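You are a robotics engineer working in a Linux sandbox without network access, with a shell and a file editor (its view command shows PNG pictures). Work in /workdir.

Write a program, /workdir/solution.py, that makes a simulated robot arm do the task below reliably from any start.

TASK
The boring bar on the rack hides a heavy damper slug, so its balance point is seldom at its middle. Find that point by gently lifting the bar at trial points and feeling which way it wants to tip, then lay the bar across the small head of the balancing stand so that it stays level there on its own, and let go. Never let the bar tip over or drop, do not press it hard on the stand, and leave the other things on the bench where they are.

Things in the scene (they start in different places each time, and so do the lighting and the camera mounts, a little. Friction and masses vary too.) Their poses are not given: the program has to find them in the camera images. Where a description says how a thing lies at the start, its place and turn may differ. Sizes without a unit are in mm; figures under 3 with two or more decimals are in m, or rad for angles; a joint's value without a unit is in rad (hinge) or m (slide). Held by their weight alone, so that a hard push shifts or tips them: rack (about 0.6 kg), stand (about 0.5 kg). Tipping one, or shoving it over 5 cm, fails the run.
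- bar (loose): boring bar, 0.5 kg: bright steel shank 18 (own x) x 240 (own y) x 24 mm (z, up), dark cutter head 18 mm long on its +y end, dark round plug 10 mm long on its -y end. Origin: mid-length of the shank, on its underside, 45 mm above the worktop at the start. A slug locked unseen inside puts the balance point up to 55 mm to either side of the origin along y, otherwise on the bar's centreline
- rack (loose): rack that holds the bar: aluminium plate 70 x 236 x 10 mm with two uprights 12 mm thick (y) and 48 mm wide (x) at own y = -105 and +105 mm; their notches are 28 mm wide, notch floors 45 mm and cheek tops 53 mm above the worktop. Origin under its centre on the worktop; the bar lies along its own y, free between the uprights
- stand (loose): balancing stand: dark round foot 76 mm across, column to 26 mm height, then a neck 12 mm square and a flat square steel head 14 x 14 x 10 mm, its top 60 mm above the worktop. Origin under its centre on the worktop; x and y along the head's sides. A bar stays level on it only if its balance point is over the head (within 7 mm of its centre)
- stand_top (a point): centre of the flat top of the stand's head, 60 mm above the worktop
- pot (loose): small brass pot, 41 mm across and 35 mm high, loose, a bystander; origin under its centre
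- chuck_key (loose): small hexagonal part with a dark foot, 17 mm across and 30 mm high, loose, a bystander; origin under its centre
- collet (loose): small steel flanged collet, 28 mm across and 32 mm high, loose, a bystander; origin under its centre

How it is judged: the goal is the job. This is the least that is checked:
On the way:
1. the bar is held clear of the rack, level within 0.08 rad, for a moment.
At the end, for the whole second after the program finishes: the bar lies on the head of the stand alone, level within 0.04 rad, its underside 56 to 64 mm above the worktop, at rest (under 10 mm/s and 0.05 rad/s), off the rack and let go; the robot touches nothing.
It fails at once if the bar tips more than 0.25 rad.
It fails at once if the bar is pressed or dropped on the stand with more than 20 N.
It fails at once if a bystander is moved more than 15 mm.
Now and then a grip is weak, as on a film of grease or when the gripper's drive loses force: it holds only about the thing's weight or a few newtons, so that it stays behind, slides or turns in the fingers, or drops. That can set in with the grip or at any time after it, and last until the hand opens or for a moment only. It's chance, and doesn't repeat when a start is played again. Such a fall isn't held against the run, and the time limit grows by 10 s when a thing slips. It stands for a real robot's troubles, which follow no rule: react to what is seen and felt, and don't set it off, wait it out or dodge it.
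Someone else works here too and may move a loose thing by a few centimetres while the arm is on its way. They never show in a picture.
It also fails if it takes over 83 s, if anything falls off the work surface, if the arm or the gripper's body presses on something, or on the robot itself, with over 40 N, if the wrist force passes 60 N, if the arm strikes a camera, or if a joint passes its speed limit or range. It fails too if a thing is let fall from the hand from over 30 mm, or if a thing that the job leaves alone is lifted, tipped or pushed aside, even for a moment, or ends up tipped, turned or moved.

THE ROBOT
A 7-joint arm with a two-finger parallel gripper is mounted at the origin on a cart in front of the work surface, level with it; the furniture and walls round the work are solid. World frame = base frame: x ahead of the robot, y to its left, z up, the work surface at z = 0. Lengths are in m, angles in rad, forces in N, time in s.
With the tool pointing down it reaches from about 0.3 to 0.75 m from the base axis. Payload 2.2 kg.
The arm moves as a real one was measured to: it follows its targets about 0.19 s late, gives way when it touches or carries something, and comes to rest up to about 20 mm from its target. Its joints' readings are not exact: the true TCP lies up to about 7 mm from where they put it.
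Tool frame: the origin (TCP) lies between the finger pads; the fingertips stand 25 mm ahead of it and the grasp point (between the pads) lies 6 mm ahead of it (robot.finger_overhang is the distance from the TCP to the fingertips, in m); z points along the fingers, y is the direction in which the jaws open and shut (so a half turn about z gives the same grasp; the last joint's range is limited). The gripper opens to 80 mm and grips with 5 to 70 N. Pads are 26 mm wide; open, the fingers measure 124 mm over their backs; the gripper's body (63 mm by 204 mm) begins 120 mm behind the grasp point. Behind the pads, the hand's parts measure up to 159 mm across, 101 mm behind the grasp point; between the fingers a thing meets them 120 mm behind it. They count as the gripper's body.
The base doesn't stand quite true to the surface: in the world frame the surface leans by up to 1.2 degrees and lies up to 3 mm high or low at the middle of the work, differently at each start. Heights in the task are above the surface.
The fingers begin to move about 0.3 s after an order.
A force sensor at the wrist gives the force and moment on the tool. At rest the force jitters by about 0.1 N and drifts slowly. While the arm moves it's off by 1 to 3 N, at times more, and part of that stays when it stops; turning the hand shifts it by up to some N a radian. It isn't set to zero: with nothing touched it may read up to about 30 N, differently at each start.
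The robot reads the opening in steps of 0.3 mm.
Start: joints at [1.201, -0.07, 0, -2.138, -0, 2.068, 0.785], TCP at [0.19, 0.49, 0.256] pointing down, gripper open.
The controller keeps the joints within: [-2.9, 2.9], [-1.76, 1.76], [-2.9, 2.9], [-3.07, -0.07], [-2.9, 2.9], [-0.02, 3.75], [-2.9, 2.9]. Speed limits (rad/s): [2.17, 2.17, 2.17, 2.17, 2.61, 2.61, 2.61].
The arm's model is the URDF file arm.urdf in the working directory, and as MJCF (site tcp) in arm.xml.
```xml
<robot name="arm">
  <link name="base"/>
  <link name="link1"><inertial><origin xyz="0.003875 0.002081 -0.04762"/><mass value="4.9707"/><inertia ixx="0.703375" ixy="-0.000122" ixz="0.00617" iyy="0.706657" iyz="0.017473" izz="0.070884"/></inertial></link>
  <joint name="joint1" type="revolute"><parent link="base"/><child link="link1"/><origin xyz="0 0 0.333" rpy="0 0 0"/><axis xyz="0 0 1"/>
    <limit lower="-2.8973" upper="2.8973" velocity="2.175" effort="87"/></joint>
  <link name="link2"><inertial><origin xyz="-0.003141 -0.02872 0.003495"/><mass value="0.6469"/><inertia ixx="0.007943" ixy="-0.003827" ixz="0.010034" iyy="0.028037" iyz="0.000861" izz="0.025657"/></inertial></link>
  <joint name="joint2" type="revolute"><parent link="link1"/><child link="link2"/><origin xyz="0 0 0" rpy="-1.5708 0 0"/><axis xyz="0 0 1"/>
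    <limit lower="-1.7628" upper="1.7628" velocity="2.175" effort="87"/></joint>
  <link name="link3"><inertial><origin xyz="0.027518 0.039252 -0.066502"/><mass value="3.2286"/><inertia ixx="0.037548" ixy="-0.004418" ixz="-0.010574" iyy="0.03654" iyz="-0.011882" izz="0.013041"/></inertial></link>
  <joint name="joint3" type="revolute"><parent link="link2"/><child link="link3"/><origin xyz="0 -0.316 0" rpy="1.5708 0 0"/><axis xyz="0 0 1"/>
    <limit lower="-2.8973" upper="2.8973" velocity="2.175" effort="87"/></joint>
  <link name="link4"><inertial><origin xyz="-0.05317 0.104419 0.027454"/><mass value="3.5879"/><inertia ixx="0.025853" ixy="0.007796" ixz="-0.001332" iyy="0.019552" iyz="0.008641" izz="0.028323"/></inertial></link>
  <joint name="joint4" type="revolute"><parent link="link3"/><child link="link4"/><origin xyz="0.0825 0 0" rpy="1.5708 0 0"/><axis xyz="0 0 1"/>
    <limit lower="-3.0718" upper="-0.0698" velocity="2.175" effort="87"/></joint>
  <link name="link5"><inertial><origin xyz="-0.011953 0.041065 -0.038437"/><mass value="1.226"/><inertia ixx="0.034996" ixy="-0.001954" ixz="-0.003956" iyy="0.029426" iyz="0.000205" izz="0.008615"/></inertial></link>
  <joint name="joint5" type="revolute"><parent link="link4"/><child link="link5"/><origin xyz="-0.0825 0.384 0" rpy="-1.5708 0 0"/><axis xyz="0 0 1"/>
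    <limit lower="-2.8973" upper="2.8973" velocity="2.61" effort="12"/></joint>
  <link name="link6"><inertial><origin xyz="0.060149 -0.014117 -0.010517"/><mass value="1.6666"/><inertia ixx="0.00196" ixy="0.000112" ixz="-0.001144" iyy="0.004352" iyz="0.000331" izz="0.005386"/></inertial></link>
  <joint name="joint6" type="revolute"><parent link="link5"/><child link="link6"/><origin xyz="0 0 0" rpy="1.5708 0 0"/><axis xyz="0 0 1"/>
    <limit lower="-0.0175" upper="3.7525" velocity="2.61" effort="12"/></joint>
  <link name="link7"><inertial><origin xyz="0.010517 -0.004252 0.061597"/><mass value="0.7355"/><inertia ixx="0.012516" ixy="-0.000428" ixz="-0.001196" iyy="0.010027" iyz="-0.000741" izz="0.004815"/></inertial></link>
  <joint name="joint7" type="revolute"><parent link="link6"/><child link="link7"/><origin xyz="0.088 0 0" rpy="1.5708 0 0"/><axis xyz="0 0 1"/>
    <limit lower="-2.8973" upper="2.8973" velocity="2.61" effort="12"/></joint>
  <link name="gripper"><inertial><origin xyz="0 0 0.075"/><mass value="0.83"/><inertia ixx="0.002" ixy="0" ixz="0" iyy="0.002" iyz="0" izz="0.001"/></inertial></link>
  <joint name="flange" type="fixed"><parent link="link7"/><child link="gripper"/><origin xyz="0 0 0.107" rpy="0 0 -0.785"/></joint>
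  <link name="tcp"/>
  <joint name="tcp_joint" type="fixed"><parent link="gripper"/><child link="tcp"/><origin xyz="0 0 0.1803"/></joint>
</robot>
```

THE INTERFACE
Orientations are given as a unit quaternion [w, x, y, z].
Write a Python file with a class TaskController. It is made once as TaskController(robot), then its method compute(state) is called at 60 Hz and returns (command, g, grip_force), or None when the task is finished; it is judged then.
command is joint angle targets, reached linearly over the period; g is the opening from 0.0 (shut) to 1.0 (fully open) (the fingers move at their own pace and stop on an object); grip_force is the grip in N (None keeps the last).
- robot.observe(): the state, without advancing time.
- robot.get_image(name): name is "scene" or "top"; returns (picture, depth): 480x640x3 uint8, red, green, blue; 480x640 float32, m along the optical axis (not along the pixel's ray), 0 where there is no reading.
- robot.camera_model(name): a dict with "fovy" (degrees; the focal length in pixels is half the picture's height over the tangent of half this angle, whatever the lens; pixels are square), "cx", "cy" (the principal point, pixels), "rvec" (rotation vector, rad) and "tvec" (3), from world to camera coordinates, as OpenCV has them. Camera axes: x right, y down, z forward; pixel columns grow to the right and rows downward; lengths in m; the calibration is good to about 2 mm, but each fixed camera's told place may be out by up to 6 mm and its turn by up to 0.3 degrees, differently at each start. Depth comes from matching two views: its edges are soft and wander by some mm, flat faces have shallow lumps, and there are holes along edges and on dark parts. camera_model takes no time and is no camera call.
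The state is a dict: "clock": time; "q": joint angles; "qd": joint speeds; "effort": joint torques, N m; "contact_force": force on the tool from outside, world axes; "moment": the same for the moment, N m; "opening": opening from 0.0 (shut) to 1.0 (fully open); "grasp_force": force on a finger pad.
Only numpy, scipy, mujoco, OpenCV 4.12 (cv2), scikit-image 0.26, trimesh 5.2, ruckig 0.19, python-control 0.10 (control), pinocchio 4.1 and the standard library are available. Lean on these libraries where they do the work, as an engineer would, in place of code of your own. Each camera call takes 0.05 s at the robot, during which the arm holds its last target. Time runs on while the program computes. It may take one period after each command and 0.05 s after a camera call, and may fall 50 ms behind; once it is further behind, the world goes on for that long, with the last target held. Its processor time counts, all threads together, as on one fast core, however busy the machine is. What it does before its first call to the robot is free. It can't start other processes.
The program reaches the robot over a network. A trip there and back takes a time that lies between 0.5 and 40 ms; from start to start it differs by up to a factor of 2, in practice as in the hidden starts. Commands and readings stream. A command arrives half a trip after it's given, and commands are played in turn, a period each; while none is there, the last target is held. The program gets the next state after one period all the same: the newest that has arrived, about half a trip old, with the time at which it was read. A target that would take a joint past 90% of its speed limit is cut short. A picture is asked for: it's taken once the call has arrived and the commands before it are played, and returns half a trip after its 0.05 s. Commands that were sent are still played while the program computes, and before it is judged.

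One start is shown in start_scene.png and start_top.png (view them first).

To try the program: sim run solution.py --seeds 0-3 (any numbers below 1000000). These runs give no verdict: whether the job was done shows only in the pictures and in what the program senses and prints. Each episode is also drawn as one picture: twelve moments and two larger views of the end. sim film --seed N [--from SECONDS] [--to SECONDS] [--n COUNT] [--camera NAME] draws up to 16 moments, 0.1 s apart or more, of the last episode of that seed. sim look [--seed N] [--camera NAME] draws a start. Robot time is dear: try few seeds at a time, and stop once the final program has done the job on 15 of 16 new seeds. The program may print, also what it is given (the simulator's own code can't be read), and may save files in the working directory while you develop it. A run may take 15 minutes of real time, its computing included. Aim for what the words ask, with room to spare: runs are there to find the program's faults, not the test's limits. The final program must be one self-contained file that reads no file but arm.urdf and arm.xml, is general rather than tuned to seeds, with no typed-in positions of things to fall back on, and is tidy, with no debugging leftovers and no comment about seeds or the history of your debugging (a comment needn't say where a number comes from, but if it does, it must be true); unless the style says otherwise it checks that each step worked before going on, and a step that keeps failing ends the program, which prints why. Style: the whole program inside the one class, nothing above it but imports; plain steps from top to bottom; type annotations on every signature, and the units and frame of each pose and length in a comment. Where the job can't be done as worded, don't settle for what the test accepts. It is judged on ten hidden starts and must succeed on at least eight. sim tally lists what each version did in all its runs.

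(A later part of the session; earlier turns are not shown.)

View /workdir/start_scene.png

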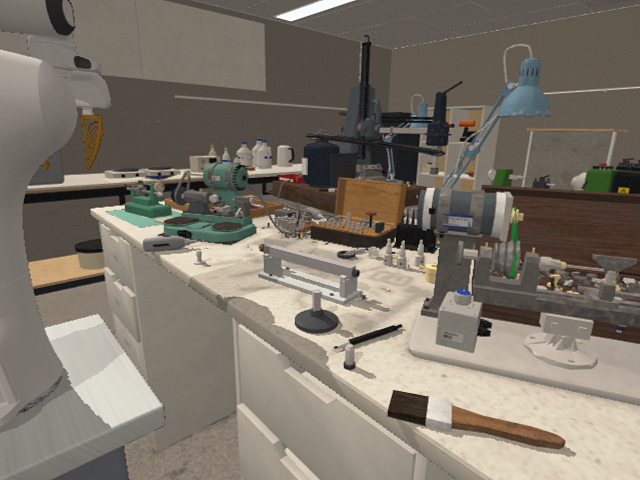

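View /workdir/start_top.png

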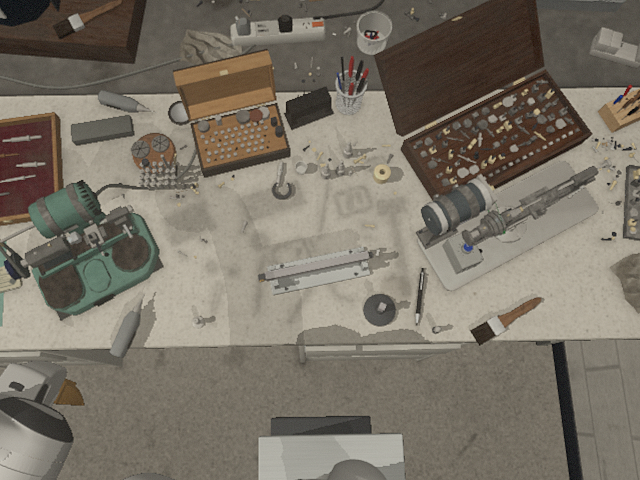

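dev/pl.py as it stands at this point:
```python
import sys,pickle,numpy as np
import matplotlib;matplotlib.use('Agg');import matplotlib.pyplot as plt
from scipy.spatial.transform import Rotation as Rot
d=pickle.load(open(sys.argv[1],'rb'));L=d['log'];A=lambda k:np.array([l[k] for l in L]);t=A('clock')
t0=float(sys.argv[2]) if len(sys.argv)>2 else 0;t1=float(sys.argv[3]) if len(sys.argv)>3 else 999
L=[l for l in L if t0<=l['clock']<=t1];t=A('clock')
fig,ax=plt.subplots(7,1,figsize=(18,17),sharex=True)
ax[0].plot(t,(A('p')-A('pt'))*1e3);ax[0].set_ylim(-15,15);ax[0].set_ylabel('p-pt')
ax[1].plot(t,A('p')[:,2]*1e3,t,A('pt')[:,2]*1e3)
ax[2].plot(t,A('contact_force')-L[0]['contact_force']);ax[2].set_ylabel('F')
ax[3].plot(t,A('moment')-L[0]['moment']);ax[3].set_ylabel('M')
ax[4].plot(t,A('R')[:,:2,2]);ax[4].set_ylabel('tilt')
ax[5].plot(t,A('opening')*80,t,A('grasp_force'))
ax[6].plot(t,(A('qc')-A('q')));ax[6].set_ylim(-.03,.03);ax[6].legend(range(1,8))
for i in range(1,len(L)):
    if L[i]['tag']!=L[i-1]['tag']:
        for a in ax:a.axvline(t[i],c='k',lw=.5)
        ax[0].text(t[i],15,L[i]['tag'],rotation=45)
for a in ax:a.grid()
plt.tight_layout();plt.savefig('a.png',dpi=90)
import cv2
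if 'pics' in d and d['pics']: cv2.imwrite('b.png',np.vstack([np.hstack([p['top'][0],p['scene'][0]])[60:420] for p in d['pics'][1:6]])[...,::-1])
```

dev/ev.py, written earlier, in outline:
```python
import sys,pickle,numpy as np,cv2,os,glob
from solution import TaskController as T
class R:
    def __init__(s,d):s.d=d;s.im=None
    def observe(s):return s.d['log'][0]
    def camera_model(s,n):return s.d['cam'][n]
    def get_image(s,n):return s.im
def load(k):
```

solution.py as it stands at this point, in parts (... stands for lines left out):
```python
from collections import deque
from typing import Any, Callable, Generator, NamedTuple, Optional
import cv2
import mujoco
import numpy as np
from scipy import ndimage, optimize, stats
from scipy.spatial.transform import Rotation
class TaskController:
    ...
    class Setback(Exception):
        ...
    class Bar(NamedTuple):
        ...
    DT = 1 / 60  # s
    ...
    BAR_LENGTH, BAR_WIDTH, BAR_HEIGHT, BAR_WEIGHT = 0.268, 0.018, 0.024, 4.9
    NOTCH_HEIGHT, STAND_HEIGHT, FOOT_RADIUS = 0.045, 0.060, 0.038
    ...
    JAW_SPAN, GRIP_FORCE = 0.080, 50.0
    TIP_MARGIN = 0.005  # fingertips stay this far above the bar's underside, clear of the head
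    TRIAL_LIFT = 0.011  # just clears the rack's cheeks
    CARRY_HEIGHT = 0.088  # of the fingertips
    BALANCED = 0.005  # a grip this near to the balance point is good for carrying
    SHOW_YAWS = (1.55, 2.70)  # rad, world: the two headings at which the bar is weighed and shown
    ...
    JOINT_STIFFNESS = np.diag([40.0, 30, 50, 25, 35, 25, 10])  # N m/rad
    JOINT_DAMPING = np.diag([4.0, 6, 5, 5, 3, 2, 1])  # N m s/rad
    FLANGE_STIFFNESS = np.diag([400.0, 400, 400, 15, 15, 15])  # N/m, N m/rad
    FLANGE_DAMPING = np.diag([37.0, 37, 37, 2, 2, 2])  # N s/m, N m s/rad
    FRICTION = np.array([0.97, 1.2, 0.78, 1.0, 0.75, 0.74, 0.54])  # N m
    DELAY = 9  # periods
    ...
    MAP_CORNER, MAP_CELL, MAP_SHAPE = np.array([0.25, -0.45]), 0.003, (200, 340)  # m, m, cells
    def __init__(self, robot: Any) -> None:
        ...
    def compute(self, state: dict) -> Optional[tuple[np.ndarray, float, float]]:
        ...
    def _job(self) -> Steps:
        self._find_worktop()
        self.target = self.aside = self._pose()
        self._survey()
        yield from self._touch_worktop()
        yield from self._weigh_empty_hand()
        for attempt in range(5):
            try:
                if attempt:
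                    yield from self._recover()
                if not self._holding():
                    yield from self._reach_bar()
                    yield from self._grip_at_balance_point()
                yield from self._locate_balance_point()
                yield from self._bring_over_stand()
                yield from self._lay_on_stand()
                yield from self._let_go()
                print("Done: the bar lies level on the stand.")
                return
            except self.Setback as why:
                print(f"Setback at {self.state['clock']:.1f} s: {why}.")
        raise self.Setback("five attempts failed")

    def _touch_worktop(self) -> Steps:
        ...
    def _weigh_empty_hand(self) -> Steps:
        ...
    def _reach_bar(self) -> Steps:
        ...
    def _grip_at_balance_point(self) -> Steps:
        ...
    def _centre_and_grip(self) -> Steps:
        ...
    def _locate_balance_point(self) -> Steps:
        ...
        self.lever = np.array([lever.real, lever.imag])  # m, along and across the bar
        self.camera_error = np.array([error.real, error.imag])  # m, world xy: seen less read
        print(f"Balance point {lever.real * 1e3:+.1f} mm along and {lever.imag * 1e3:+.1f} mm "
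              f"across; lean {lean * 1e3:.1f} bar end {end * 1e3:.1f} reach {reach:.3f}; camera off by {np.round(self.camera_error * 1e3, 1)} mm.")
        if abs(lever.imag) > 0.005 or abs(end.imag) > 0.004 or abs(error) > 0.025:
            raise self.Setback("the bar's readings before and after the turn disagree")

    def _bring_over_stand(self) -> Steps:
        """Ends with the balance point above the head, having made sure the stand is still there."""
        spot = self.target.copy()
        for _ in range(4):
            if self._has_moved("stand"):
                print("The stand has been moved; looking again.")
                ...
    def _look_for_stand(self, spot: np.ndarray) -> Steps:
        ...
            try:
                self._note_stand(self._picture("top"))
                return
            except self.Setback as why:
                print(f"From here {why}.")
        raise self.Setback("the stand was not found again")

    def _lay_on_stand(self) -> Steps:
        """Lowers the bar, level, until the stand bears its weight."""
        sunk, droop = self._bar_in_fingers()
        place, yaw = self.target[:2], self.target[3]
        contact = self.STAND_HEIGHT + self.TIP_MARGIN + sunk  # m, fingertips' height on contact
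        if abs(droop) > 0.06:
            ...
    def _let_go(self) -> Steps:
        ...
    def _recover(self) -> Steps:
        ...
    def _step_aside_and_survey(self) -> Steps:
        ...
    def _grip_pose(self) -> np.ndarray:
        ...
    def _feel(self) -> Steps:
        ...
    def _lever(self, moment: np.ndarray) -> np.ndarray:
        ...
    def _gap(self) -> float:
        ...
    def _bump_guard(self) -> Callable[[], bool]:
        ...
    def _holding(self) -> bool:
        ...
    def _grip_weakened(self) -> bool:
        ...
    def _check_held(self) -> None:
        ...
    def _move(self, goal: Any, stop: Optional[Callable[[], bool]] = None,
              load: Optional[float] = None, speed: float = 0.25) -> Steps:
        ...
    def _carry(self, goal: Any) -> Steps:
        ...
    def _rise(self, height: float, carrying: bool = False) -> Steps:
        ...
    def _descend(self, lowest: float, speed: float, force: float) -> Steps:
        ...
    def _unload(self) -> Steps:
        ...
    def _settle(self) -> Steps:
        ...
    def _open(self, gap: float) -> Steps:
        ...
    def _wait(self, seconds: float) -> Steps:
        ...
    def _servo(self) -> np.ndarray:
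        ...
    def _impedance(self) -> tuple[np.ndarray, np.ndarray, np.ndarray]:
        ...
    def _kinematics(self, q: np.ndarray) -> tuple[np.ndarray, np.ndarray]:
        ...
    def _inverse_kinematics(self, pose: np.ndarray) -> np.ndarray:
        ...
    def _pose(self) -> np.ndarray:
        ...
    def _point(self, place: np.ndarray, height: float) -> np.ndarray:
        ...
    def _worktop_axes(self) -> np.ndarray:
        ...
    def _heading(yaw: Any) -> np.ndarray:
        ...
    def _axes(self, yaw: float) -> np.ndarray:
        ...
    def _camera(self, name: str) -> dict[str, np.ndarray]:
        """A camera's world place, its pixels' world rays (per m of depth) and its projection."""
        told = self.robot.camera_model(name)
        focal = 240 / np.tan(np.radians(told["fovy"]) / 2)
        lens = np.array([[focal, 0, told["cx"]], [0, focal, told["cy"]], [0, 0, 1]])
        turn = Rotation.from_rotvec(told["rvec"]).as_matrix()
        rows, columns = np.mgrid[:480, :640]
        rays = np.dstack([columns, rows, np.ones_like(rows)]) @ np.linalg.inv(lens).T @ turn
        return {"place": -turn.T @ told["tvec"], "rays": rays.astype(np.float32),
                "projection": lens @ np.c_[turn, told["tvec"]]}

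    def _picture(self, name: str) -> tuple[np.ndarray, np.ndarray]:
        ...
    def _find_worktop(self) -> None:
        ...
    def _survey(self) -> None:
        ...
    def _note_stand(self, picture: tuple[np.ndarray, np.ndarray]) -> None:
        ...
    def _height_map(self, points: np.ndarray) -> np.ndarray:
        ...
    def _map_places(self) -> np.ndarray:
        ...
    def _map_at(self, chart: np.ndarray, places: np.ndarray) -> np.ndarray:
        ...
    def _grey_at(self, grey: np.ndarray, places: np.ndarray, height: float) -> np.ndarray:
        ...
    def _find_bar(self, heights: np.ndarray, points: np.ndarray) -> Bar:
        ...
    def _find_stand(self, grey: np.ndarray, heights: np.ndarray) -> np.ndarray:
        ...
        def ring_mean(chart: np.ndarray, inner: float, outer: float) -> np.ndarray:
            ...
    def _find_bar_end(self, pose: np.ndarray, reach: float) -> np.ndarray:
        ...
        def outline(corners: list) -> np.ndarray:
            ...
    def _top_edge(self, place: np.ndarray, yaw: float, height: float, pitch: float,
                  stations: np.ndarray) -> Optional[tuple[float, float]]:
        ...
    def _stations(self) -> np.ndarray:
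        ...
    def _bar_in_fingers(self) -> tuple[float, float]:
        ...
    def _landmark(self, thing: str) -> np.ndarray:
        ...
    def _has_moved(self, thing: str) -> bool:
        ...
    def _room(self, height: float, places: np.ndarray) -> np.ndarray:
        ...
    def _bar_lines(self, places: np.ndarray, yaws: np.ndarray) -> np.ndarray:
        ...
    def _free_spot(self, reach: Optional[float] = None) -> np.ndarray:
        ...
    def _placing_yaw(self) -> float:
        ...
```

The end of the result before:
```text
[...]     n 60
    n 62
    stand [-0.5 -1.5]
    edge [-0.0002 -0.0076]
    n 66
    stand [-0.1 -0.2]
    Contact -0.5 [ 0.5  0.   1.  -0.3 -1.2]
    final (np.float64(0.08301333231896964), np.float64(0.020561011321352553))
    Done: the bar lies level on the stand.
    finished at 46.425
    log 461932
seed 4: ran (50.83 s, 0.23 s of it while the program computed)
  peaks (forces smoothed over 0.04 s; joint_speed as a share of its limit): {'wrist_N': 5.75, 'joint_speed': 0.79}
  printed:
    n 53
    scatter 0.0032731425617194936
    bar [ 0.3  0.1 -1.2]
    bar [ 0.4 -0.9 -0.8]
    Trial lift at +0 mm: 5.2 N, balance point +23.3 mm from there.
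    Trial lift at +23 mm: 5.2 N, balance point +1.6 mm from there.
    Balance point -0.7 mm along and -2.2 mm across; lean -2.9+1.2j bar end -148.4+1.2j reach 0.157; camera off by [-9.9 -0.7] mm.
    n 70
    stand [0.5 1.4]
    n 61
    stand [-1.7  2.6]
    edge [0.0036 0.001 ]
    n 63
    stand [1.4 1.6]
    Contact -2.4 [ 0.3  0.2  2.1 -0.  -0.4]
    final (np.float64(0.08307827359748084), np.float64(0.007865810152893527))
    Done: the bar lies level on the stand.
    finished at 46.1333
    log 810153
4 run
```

```bash
cd /workdir/dev; python ev.py 830183 681776 461932 810153; python pl.py r_830183.pkl 15 52
```

View /workdir/dev/b.png

View /workdir/dev/a.png

```text
830183 across at head -11.77451335147686 along err 13.60292867231632 len 224.99999999999997 ends [-137.1  -20. ] [87.9 -6.5]
681776 across at head -1.6557267541601113 along err 1.2609445764568168 len 238.50000000000003 ends [-137.8   -0.5] [100.7  -2.5]
461932 across at head -1.7736470304865677 along err -1.2573988074265001 len 238.50000000000006 ends [-130.5   -1.5] [108.  -2.]
810153 across at head -0.013753235890800195 along err 3.9591905062423716 len 237.5 ends [-143.8    1.5] [93.7 -1. ]
```

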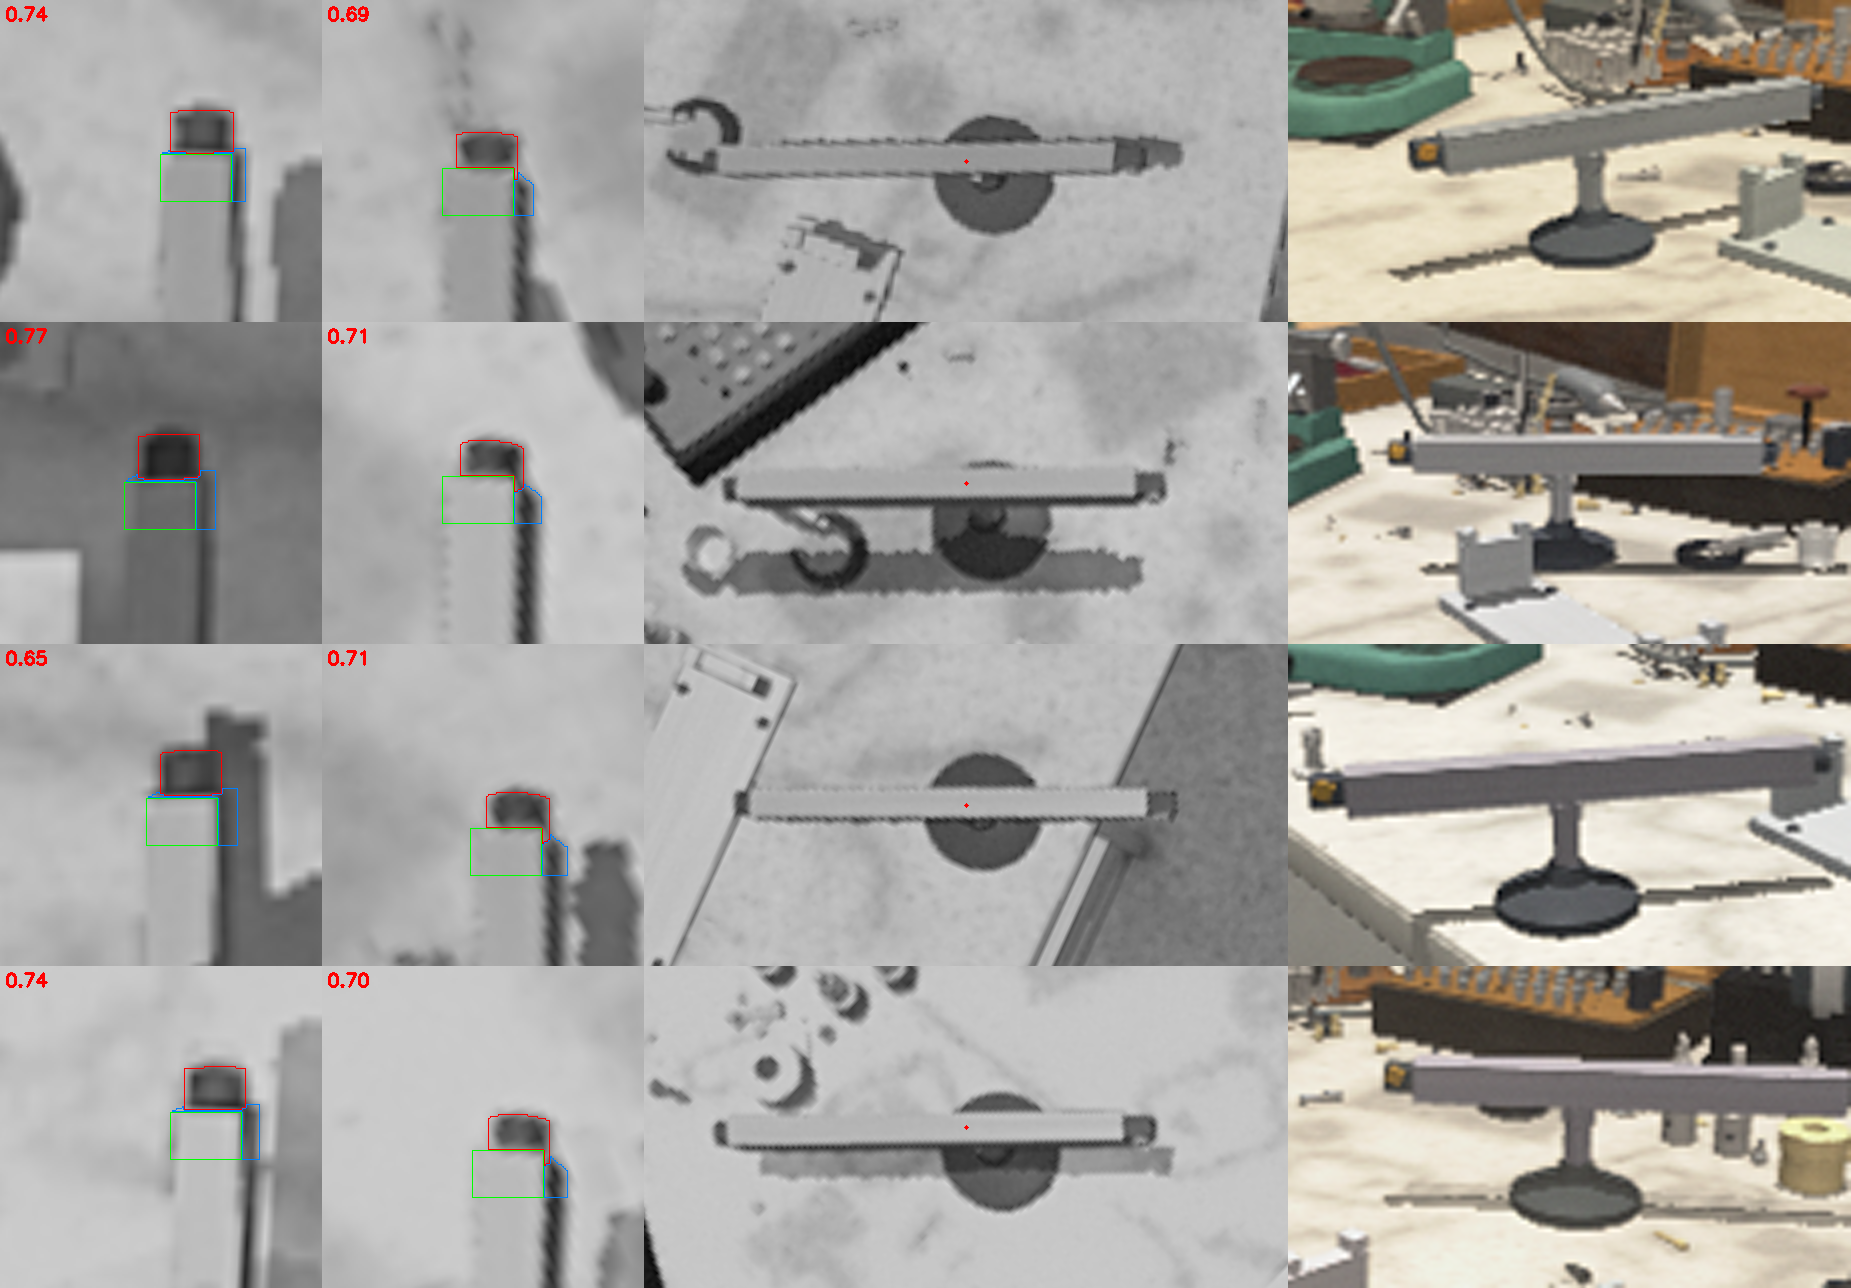

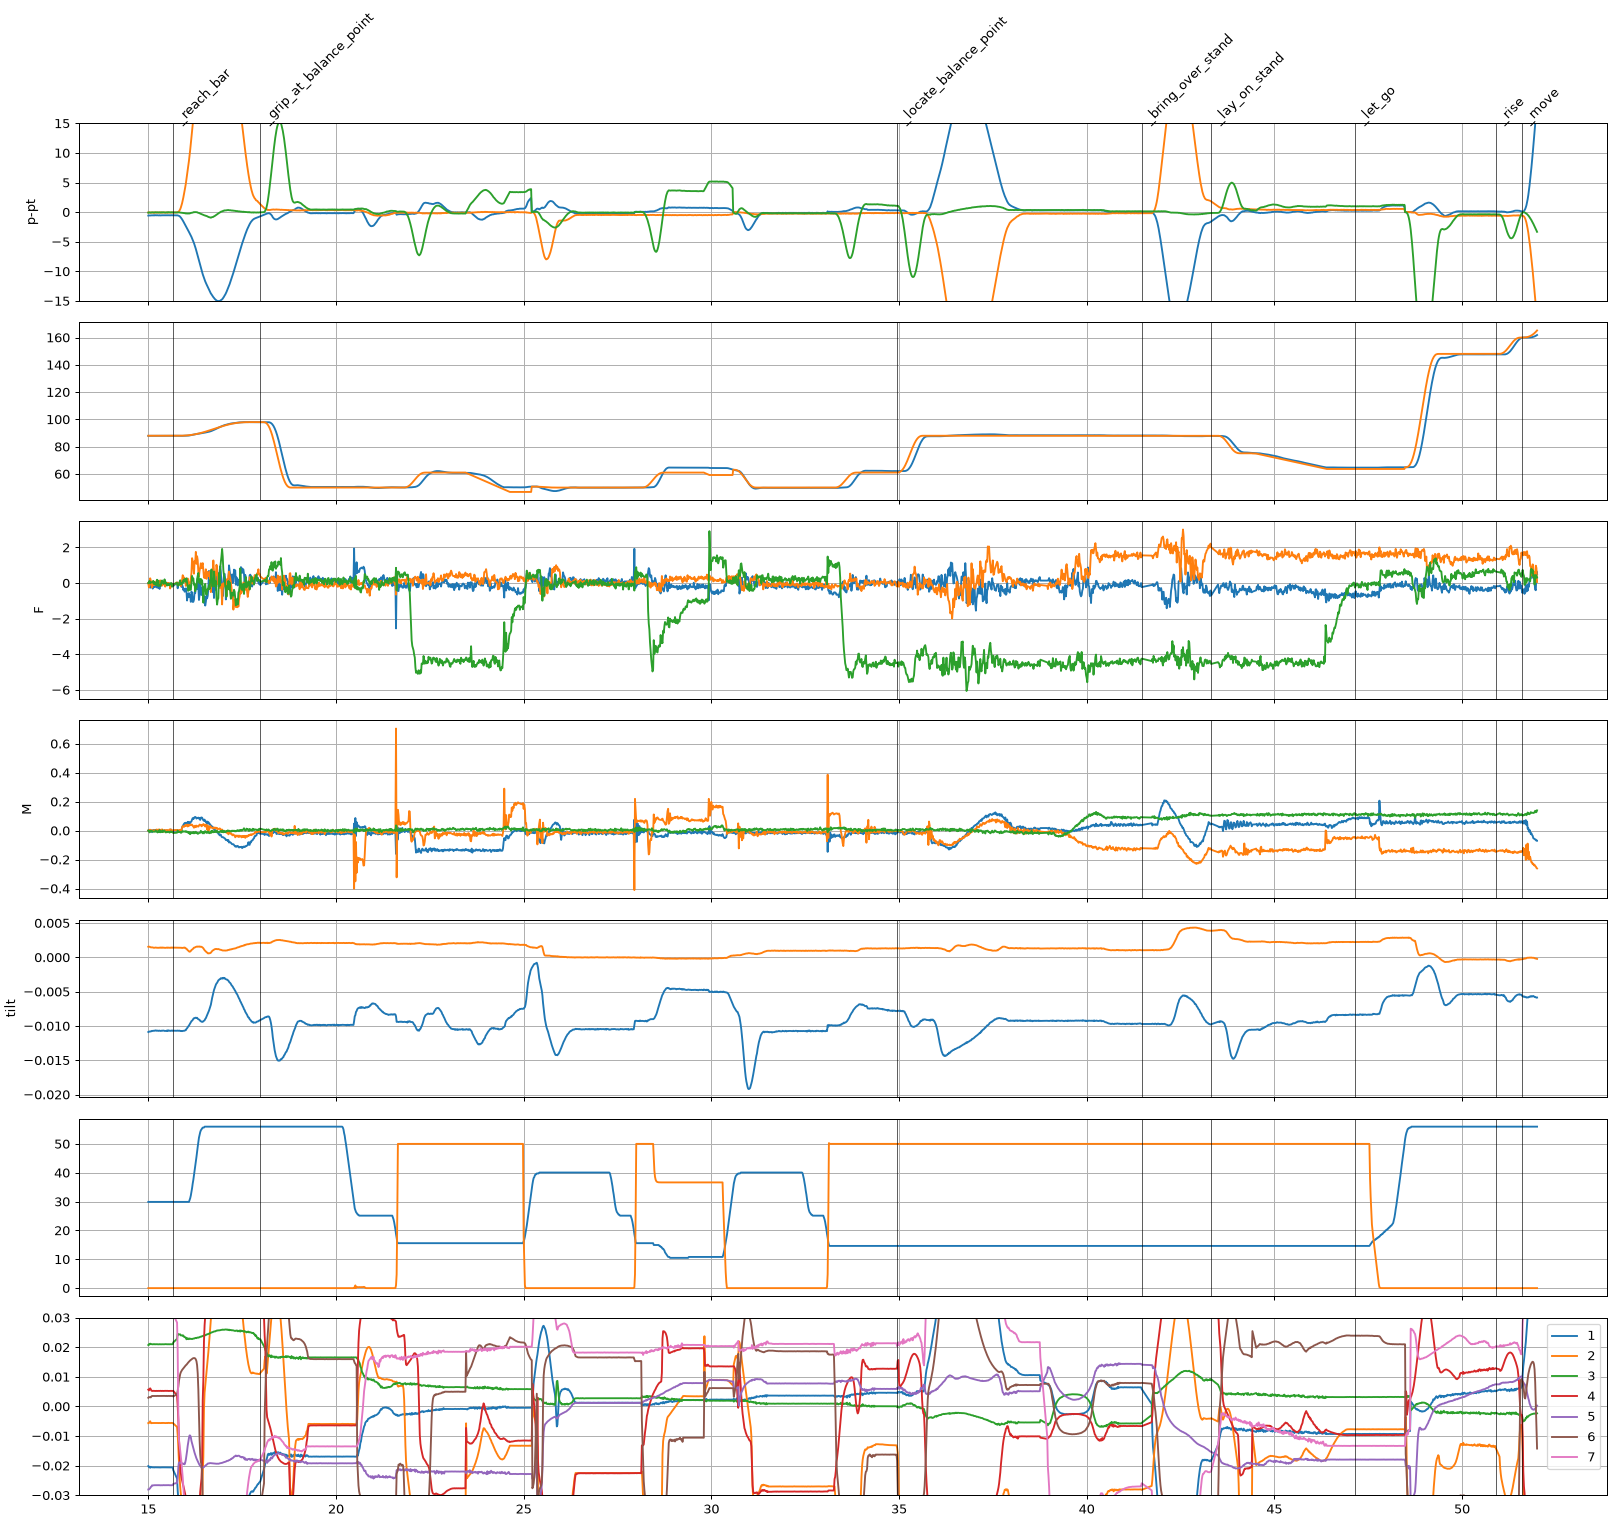

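```bash
cd /workdir/dev; cat > sb.py <<'E'
from ev import *
from scipy import ndimage as nd
import matplotlib;matplotlib.use('Agg');import matplotlib.pyplot as plt
ks=sys.argv[1:];fig,ax=plt.subplots(2,len(ks),figsize=(4*len(ks),11),squeeze=False,height_ratios=[3,1])
for i,k in enumerate(ks):
    d,r,c=load(k);cam=c.cameras['scene']
    s_=c.stand-cam['place'][:2];A=c._axes(np.arctan2(s_[1],s_[0]))
    for s in [s for s in d['shots'] if s['name']=='scene' and s['tag'] in('_lay_on_stand','_bring_over_stand')][-3:]:
        r.im=s['im'];c.state=s['s'];pose=c._pose();g,p=c._picture('scene');a,x=A@(p[:,:2]-c.stand).T
        f=(abs(a)<.06)&(abs(x)<.06)&(abs(p[:,2]-pose[2]-.06)<.03);n=(np.hypot(a,x)<.028)&(abs(p[:,2]-.043)<.015)
        b=x/(1+a/np.linalg.norm(s_))
        com=(pose[:2]+c.lever@c._axes(pose[3])+c.camera_error-c.stand)@A[1];lv=c.lever@c._axes(pose[3])@A[1]
        xs=np.arange(-.06,.0601,.0005);hs=np.arange(.19,-.005,-.0005);P=c.stand+xs[None,:,None]*A[1]+0*hs[:,None,None]
        P=np.dstack([P,P@c.slope+c.level+hs[:,None]]);P[...,:2]-=(hs[:,None,None]-.06)*c.slope
        u=P@cam['projection'][:,:3].T+cam['projection'][:,3];im=cv2.remap(s['im'][0],(u[...,0]/u[...,2]).astype('f4'),(u[...,1]/u[...,2]).astype('f4'),cv2.INTER_LINEAR)
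        hsv=cv2.cvtColor(im,cv2.COLOR_RGB2HSV)
        G=np.log(im.astype(float)+10);E=nd.gaussian_filter1d(G,2,axis=1,order=1)
        def sym(rows,w0,w1):
            S=[]
            for j in range(85,156):
                S.append(np.mean([ (np.linalg.norm(E[rr,j-w0:j-w1:-1],axis=1)*np.linalg.norm(E[rr,j+w0:j+w1],axis=1)).max()**.5 for rr in rows]))
            return np.array(S)
        rows=np.where((hs>.028)&(hs<.05))[0];e=np.linalg.norm(E[rows].mean(0),axis=1)
        Sn=np.array([np.sqrt(e[j-10:j-20:-1]*e[j+10:j+20]).max() for j in range(85,156)])
        rows=np.where(abs(hs-pose[2]-.055)<.028)[0][::3];Sf=sym(rows,25,84)
        nb,fb=xs[85+Sn.argmax()],xs[85+Sf.argmax()]
        print(k,'expected',round(com*1e3,1),'depth',round((b[f].mean()-b[n].mean()+lv)*1e3,1),round((np.percentile(b[f],[3,97]).mean()-np.median(b[n])+lv)*1e3,1),'colour',round((fb-nb+lv)*1e3,1),'| neck d/c',round(b[n].mean()*1e3,1),round(nb*1e3,1),'fing d/c',round(b[f].mean()*1e3,1),round(fb*1e3,1))
    ax[0,i].imshow(im,extent=[-60,60,-5,190]);ax[0,i].axvline(nb*1e3,c='r',lw=.5);ax[0,i].axvline(fb*1e3,c='b',lw=.5);ax[1,i].plot(xs[85:156],Sn,'r',xs[85:156],Sf,'b')
plt.tight_layout();plt.savefig('dev/a.png',dpi=90)
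E
python sb.py first 830183 681776 461932 810153
```

View /workdir/dev/a.png

```text
Traceback (most recent call last):
  File "/workdir/dev/sb.py", line 28, in <module>
    ax[0,i].imshow(im,extent=[-60,60,-5,190]);ax[0,i].axvline(nb*1e3,c='r',lw=.5);ax[0,i].axvline(fb*1e3,c='b',lw=.5);ax[1,i].plot(xs[85:156],Sn,'r',xs[85:156],Sf,'b')
                   ^^
NameError: name 'im' is not defined. Did you mean: 'i'?
```

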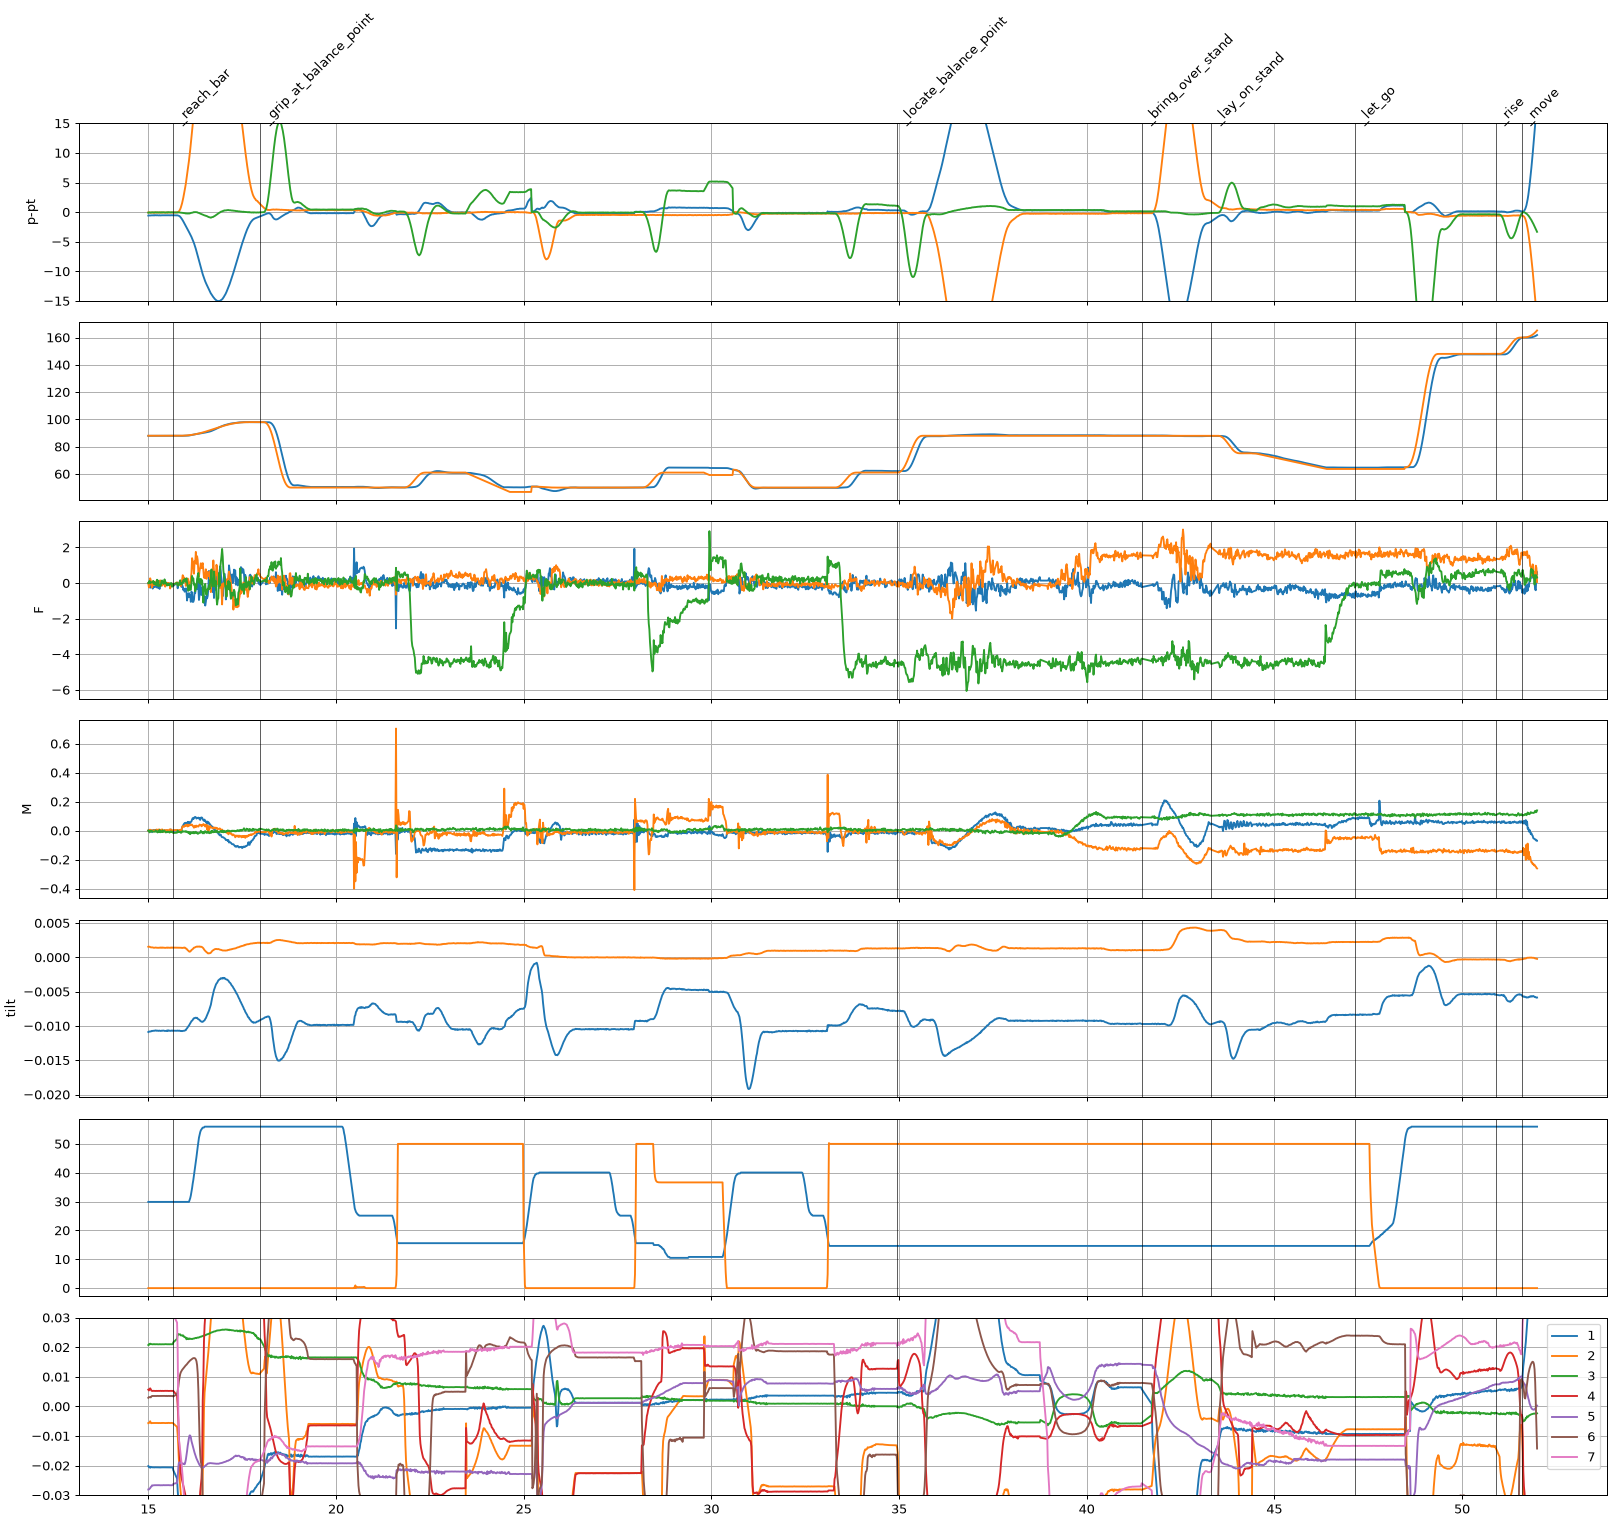

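```bash
cd /workdir/dev; python - <<'E'
s=open('sb.py').read()
s=s.replace("s['tag'] in('_lay_on_stand','_bring_over_stand')","s['t']<[l['clock'] for l in d['log'] if l['tag']=='_lay_on_stand'][-10]")
open('sb.py','w').write(s)
E
python sb.py first 830183 681776 461932 810153
```

View /workdir/dev/a.png

```text
/workdir/dev/sb.py:27: RuntimeWarning: Mean of empty slice.
  print(k,'expected',round(com*1e3,1),'depth',round((b[f].mean()-b[n].mean()+lv)*1e3,1),round((np.percentile(b[f],[3,97]).mean()-np.median(b[n])+lv)*1e3,1),'colour',round((fb-nb+lv)*1e3,1),'| neck d/c',round(b[n].mean()*1e3,1),round(nb*1e3,1),'fing d/c',round(b[f].mean()*1e3,1),round(fb*1e3,1))
numpy/_core/_methods.py:144: RuntimeWarning: invalid value encountered in scalar divide
  ret = ret.dtype.type(ret / rcount)
Traceback (most recent call last):
  File "/workdir/dev/sb.py", line 27, in <module>
    print(k,'expected',round(com*1e3,1),'depth',round((b[f].mean()-b[n].mean()+lv)*1e3,1),round((np.percentile(b[f],[3,97]).mean()-np.median(b[n])+lv)*1e3,1),'colour',round((fb-nb+lv)*1e3,1),'| neck d/c',round(b[n].mean()*1e3,1),round(nb*1e3,1),'fing d/c',round(b[f].mean()*1e3,1),round(fb*1e3,1))
                                                                                                 ~~~~~~~~~~~~~^^^^^^^^^^^^^
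IndexError: index -1 is out of bounds for axis 0 with size 0
```

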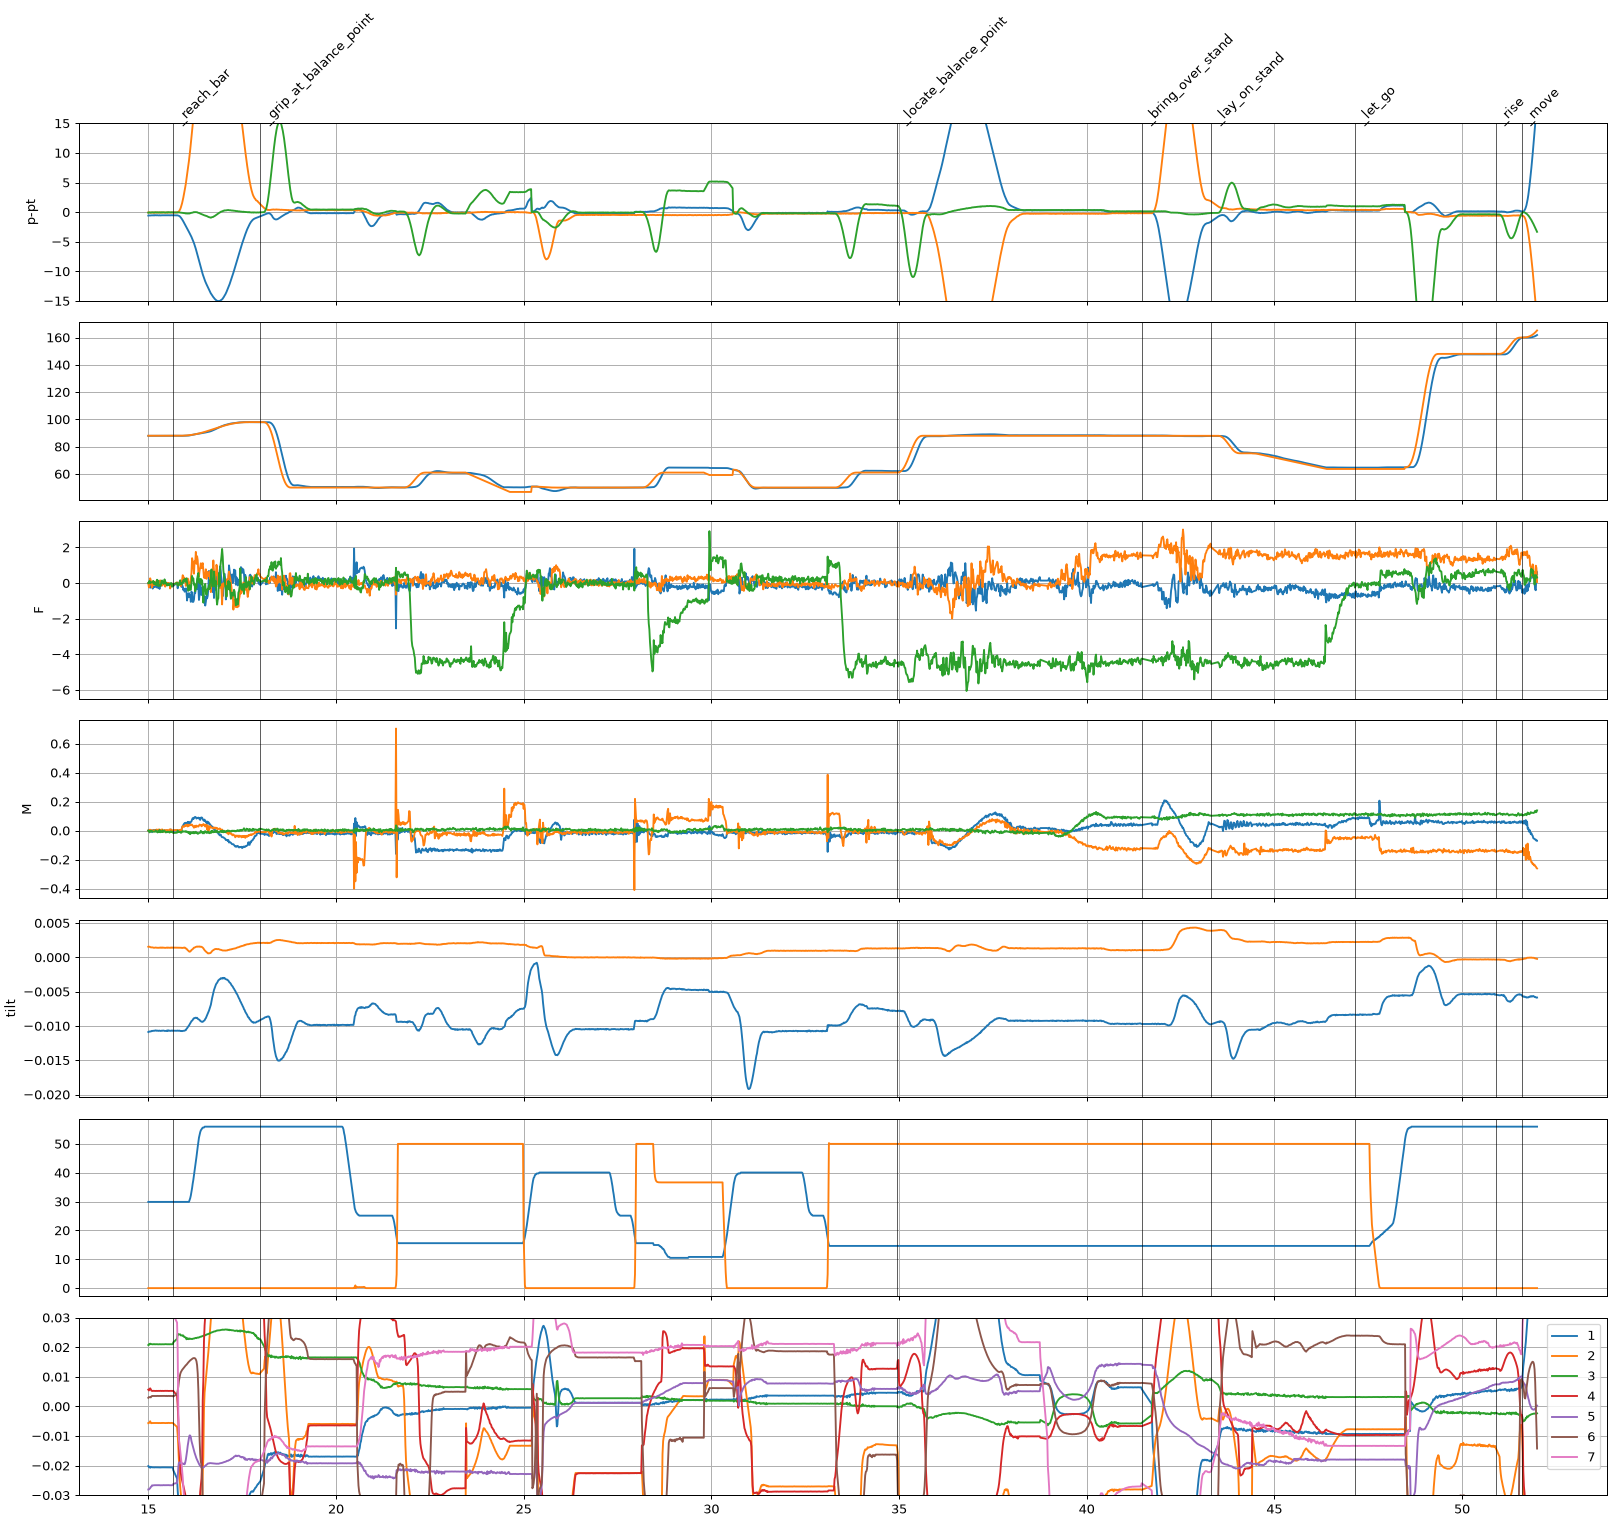

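```bash
cd /workdir/dev; sed -i 's/\[-10\]\]\[-3:\]/[-40]][-2:]/' sb.py; python sb.py first 830183 681776 461932 810153
```

```text
first expected 1.4 depth 4.5 4.7 colour 2.4 | neck d/c -4.0 0.5 fing d/c 10.2 12.5
first expected 1.4 depth 5.7 5.8 colour 2.4 | neck d/c -4.4 0.5 fing d/c 10.9 12.5
830183 expected 2.3 depth 1.3 0.2 colour 1.4 | neck d/c -11.3 -10.5 fing d/c -5.4 -4.5
830183 expected 0.2 depth 2.1 1.6 colour -0.1 | neck d/c -12.1 -10.5 fing d/c -5.3 -6.0
681776 expected 0.8 depth 0.6 0.7 colour 2.2 | neck d/c 6.0 6.0 fing d/c 8.9 10.5
681776 expected -0.5 depth -1.1 -2.5 colour 1.2 | neck d/c 8.0 6.0 fing d/c 9.2 9.5
461932 expected 0.4 depth -0.0 -0.6 colour -3.1 | neck d/c 2.5 4.0 fing d/c 5.1 3.5
461932 expected 0.3 depth -0.1 -1.6 colour -2.6 | neck d/c 2.2 4.0 fing d/c 4.8 4.0
810153 expected 1.4 depth 2.4 2.8 colour -0.2 | neck d/c -1.4 -1.5 fing d/c 1.7 -1.0
810153 expected -0.1 depth 0.5 1.0 colour -1.2 | neck d/c -1.4 -1.5 fing d/c -0.3 -2.0
```

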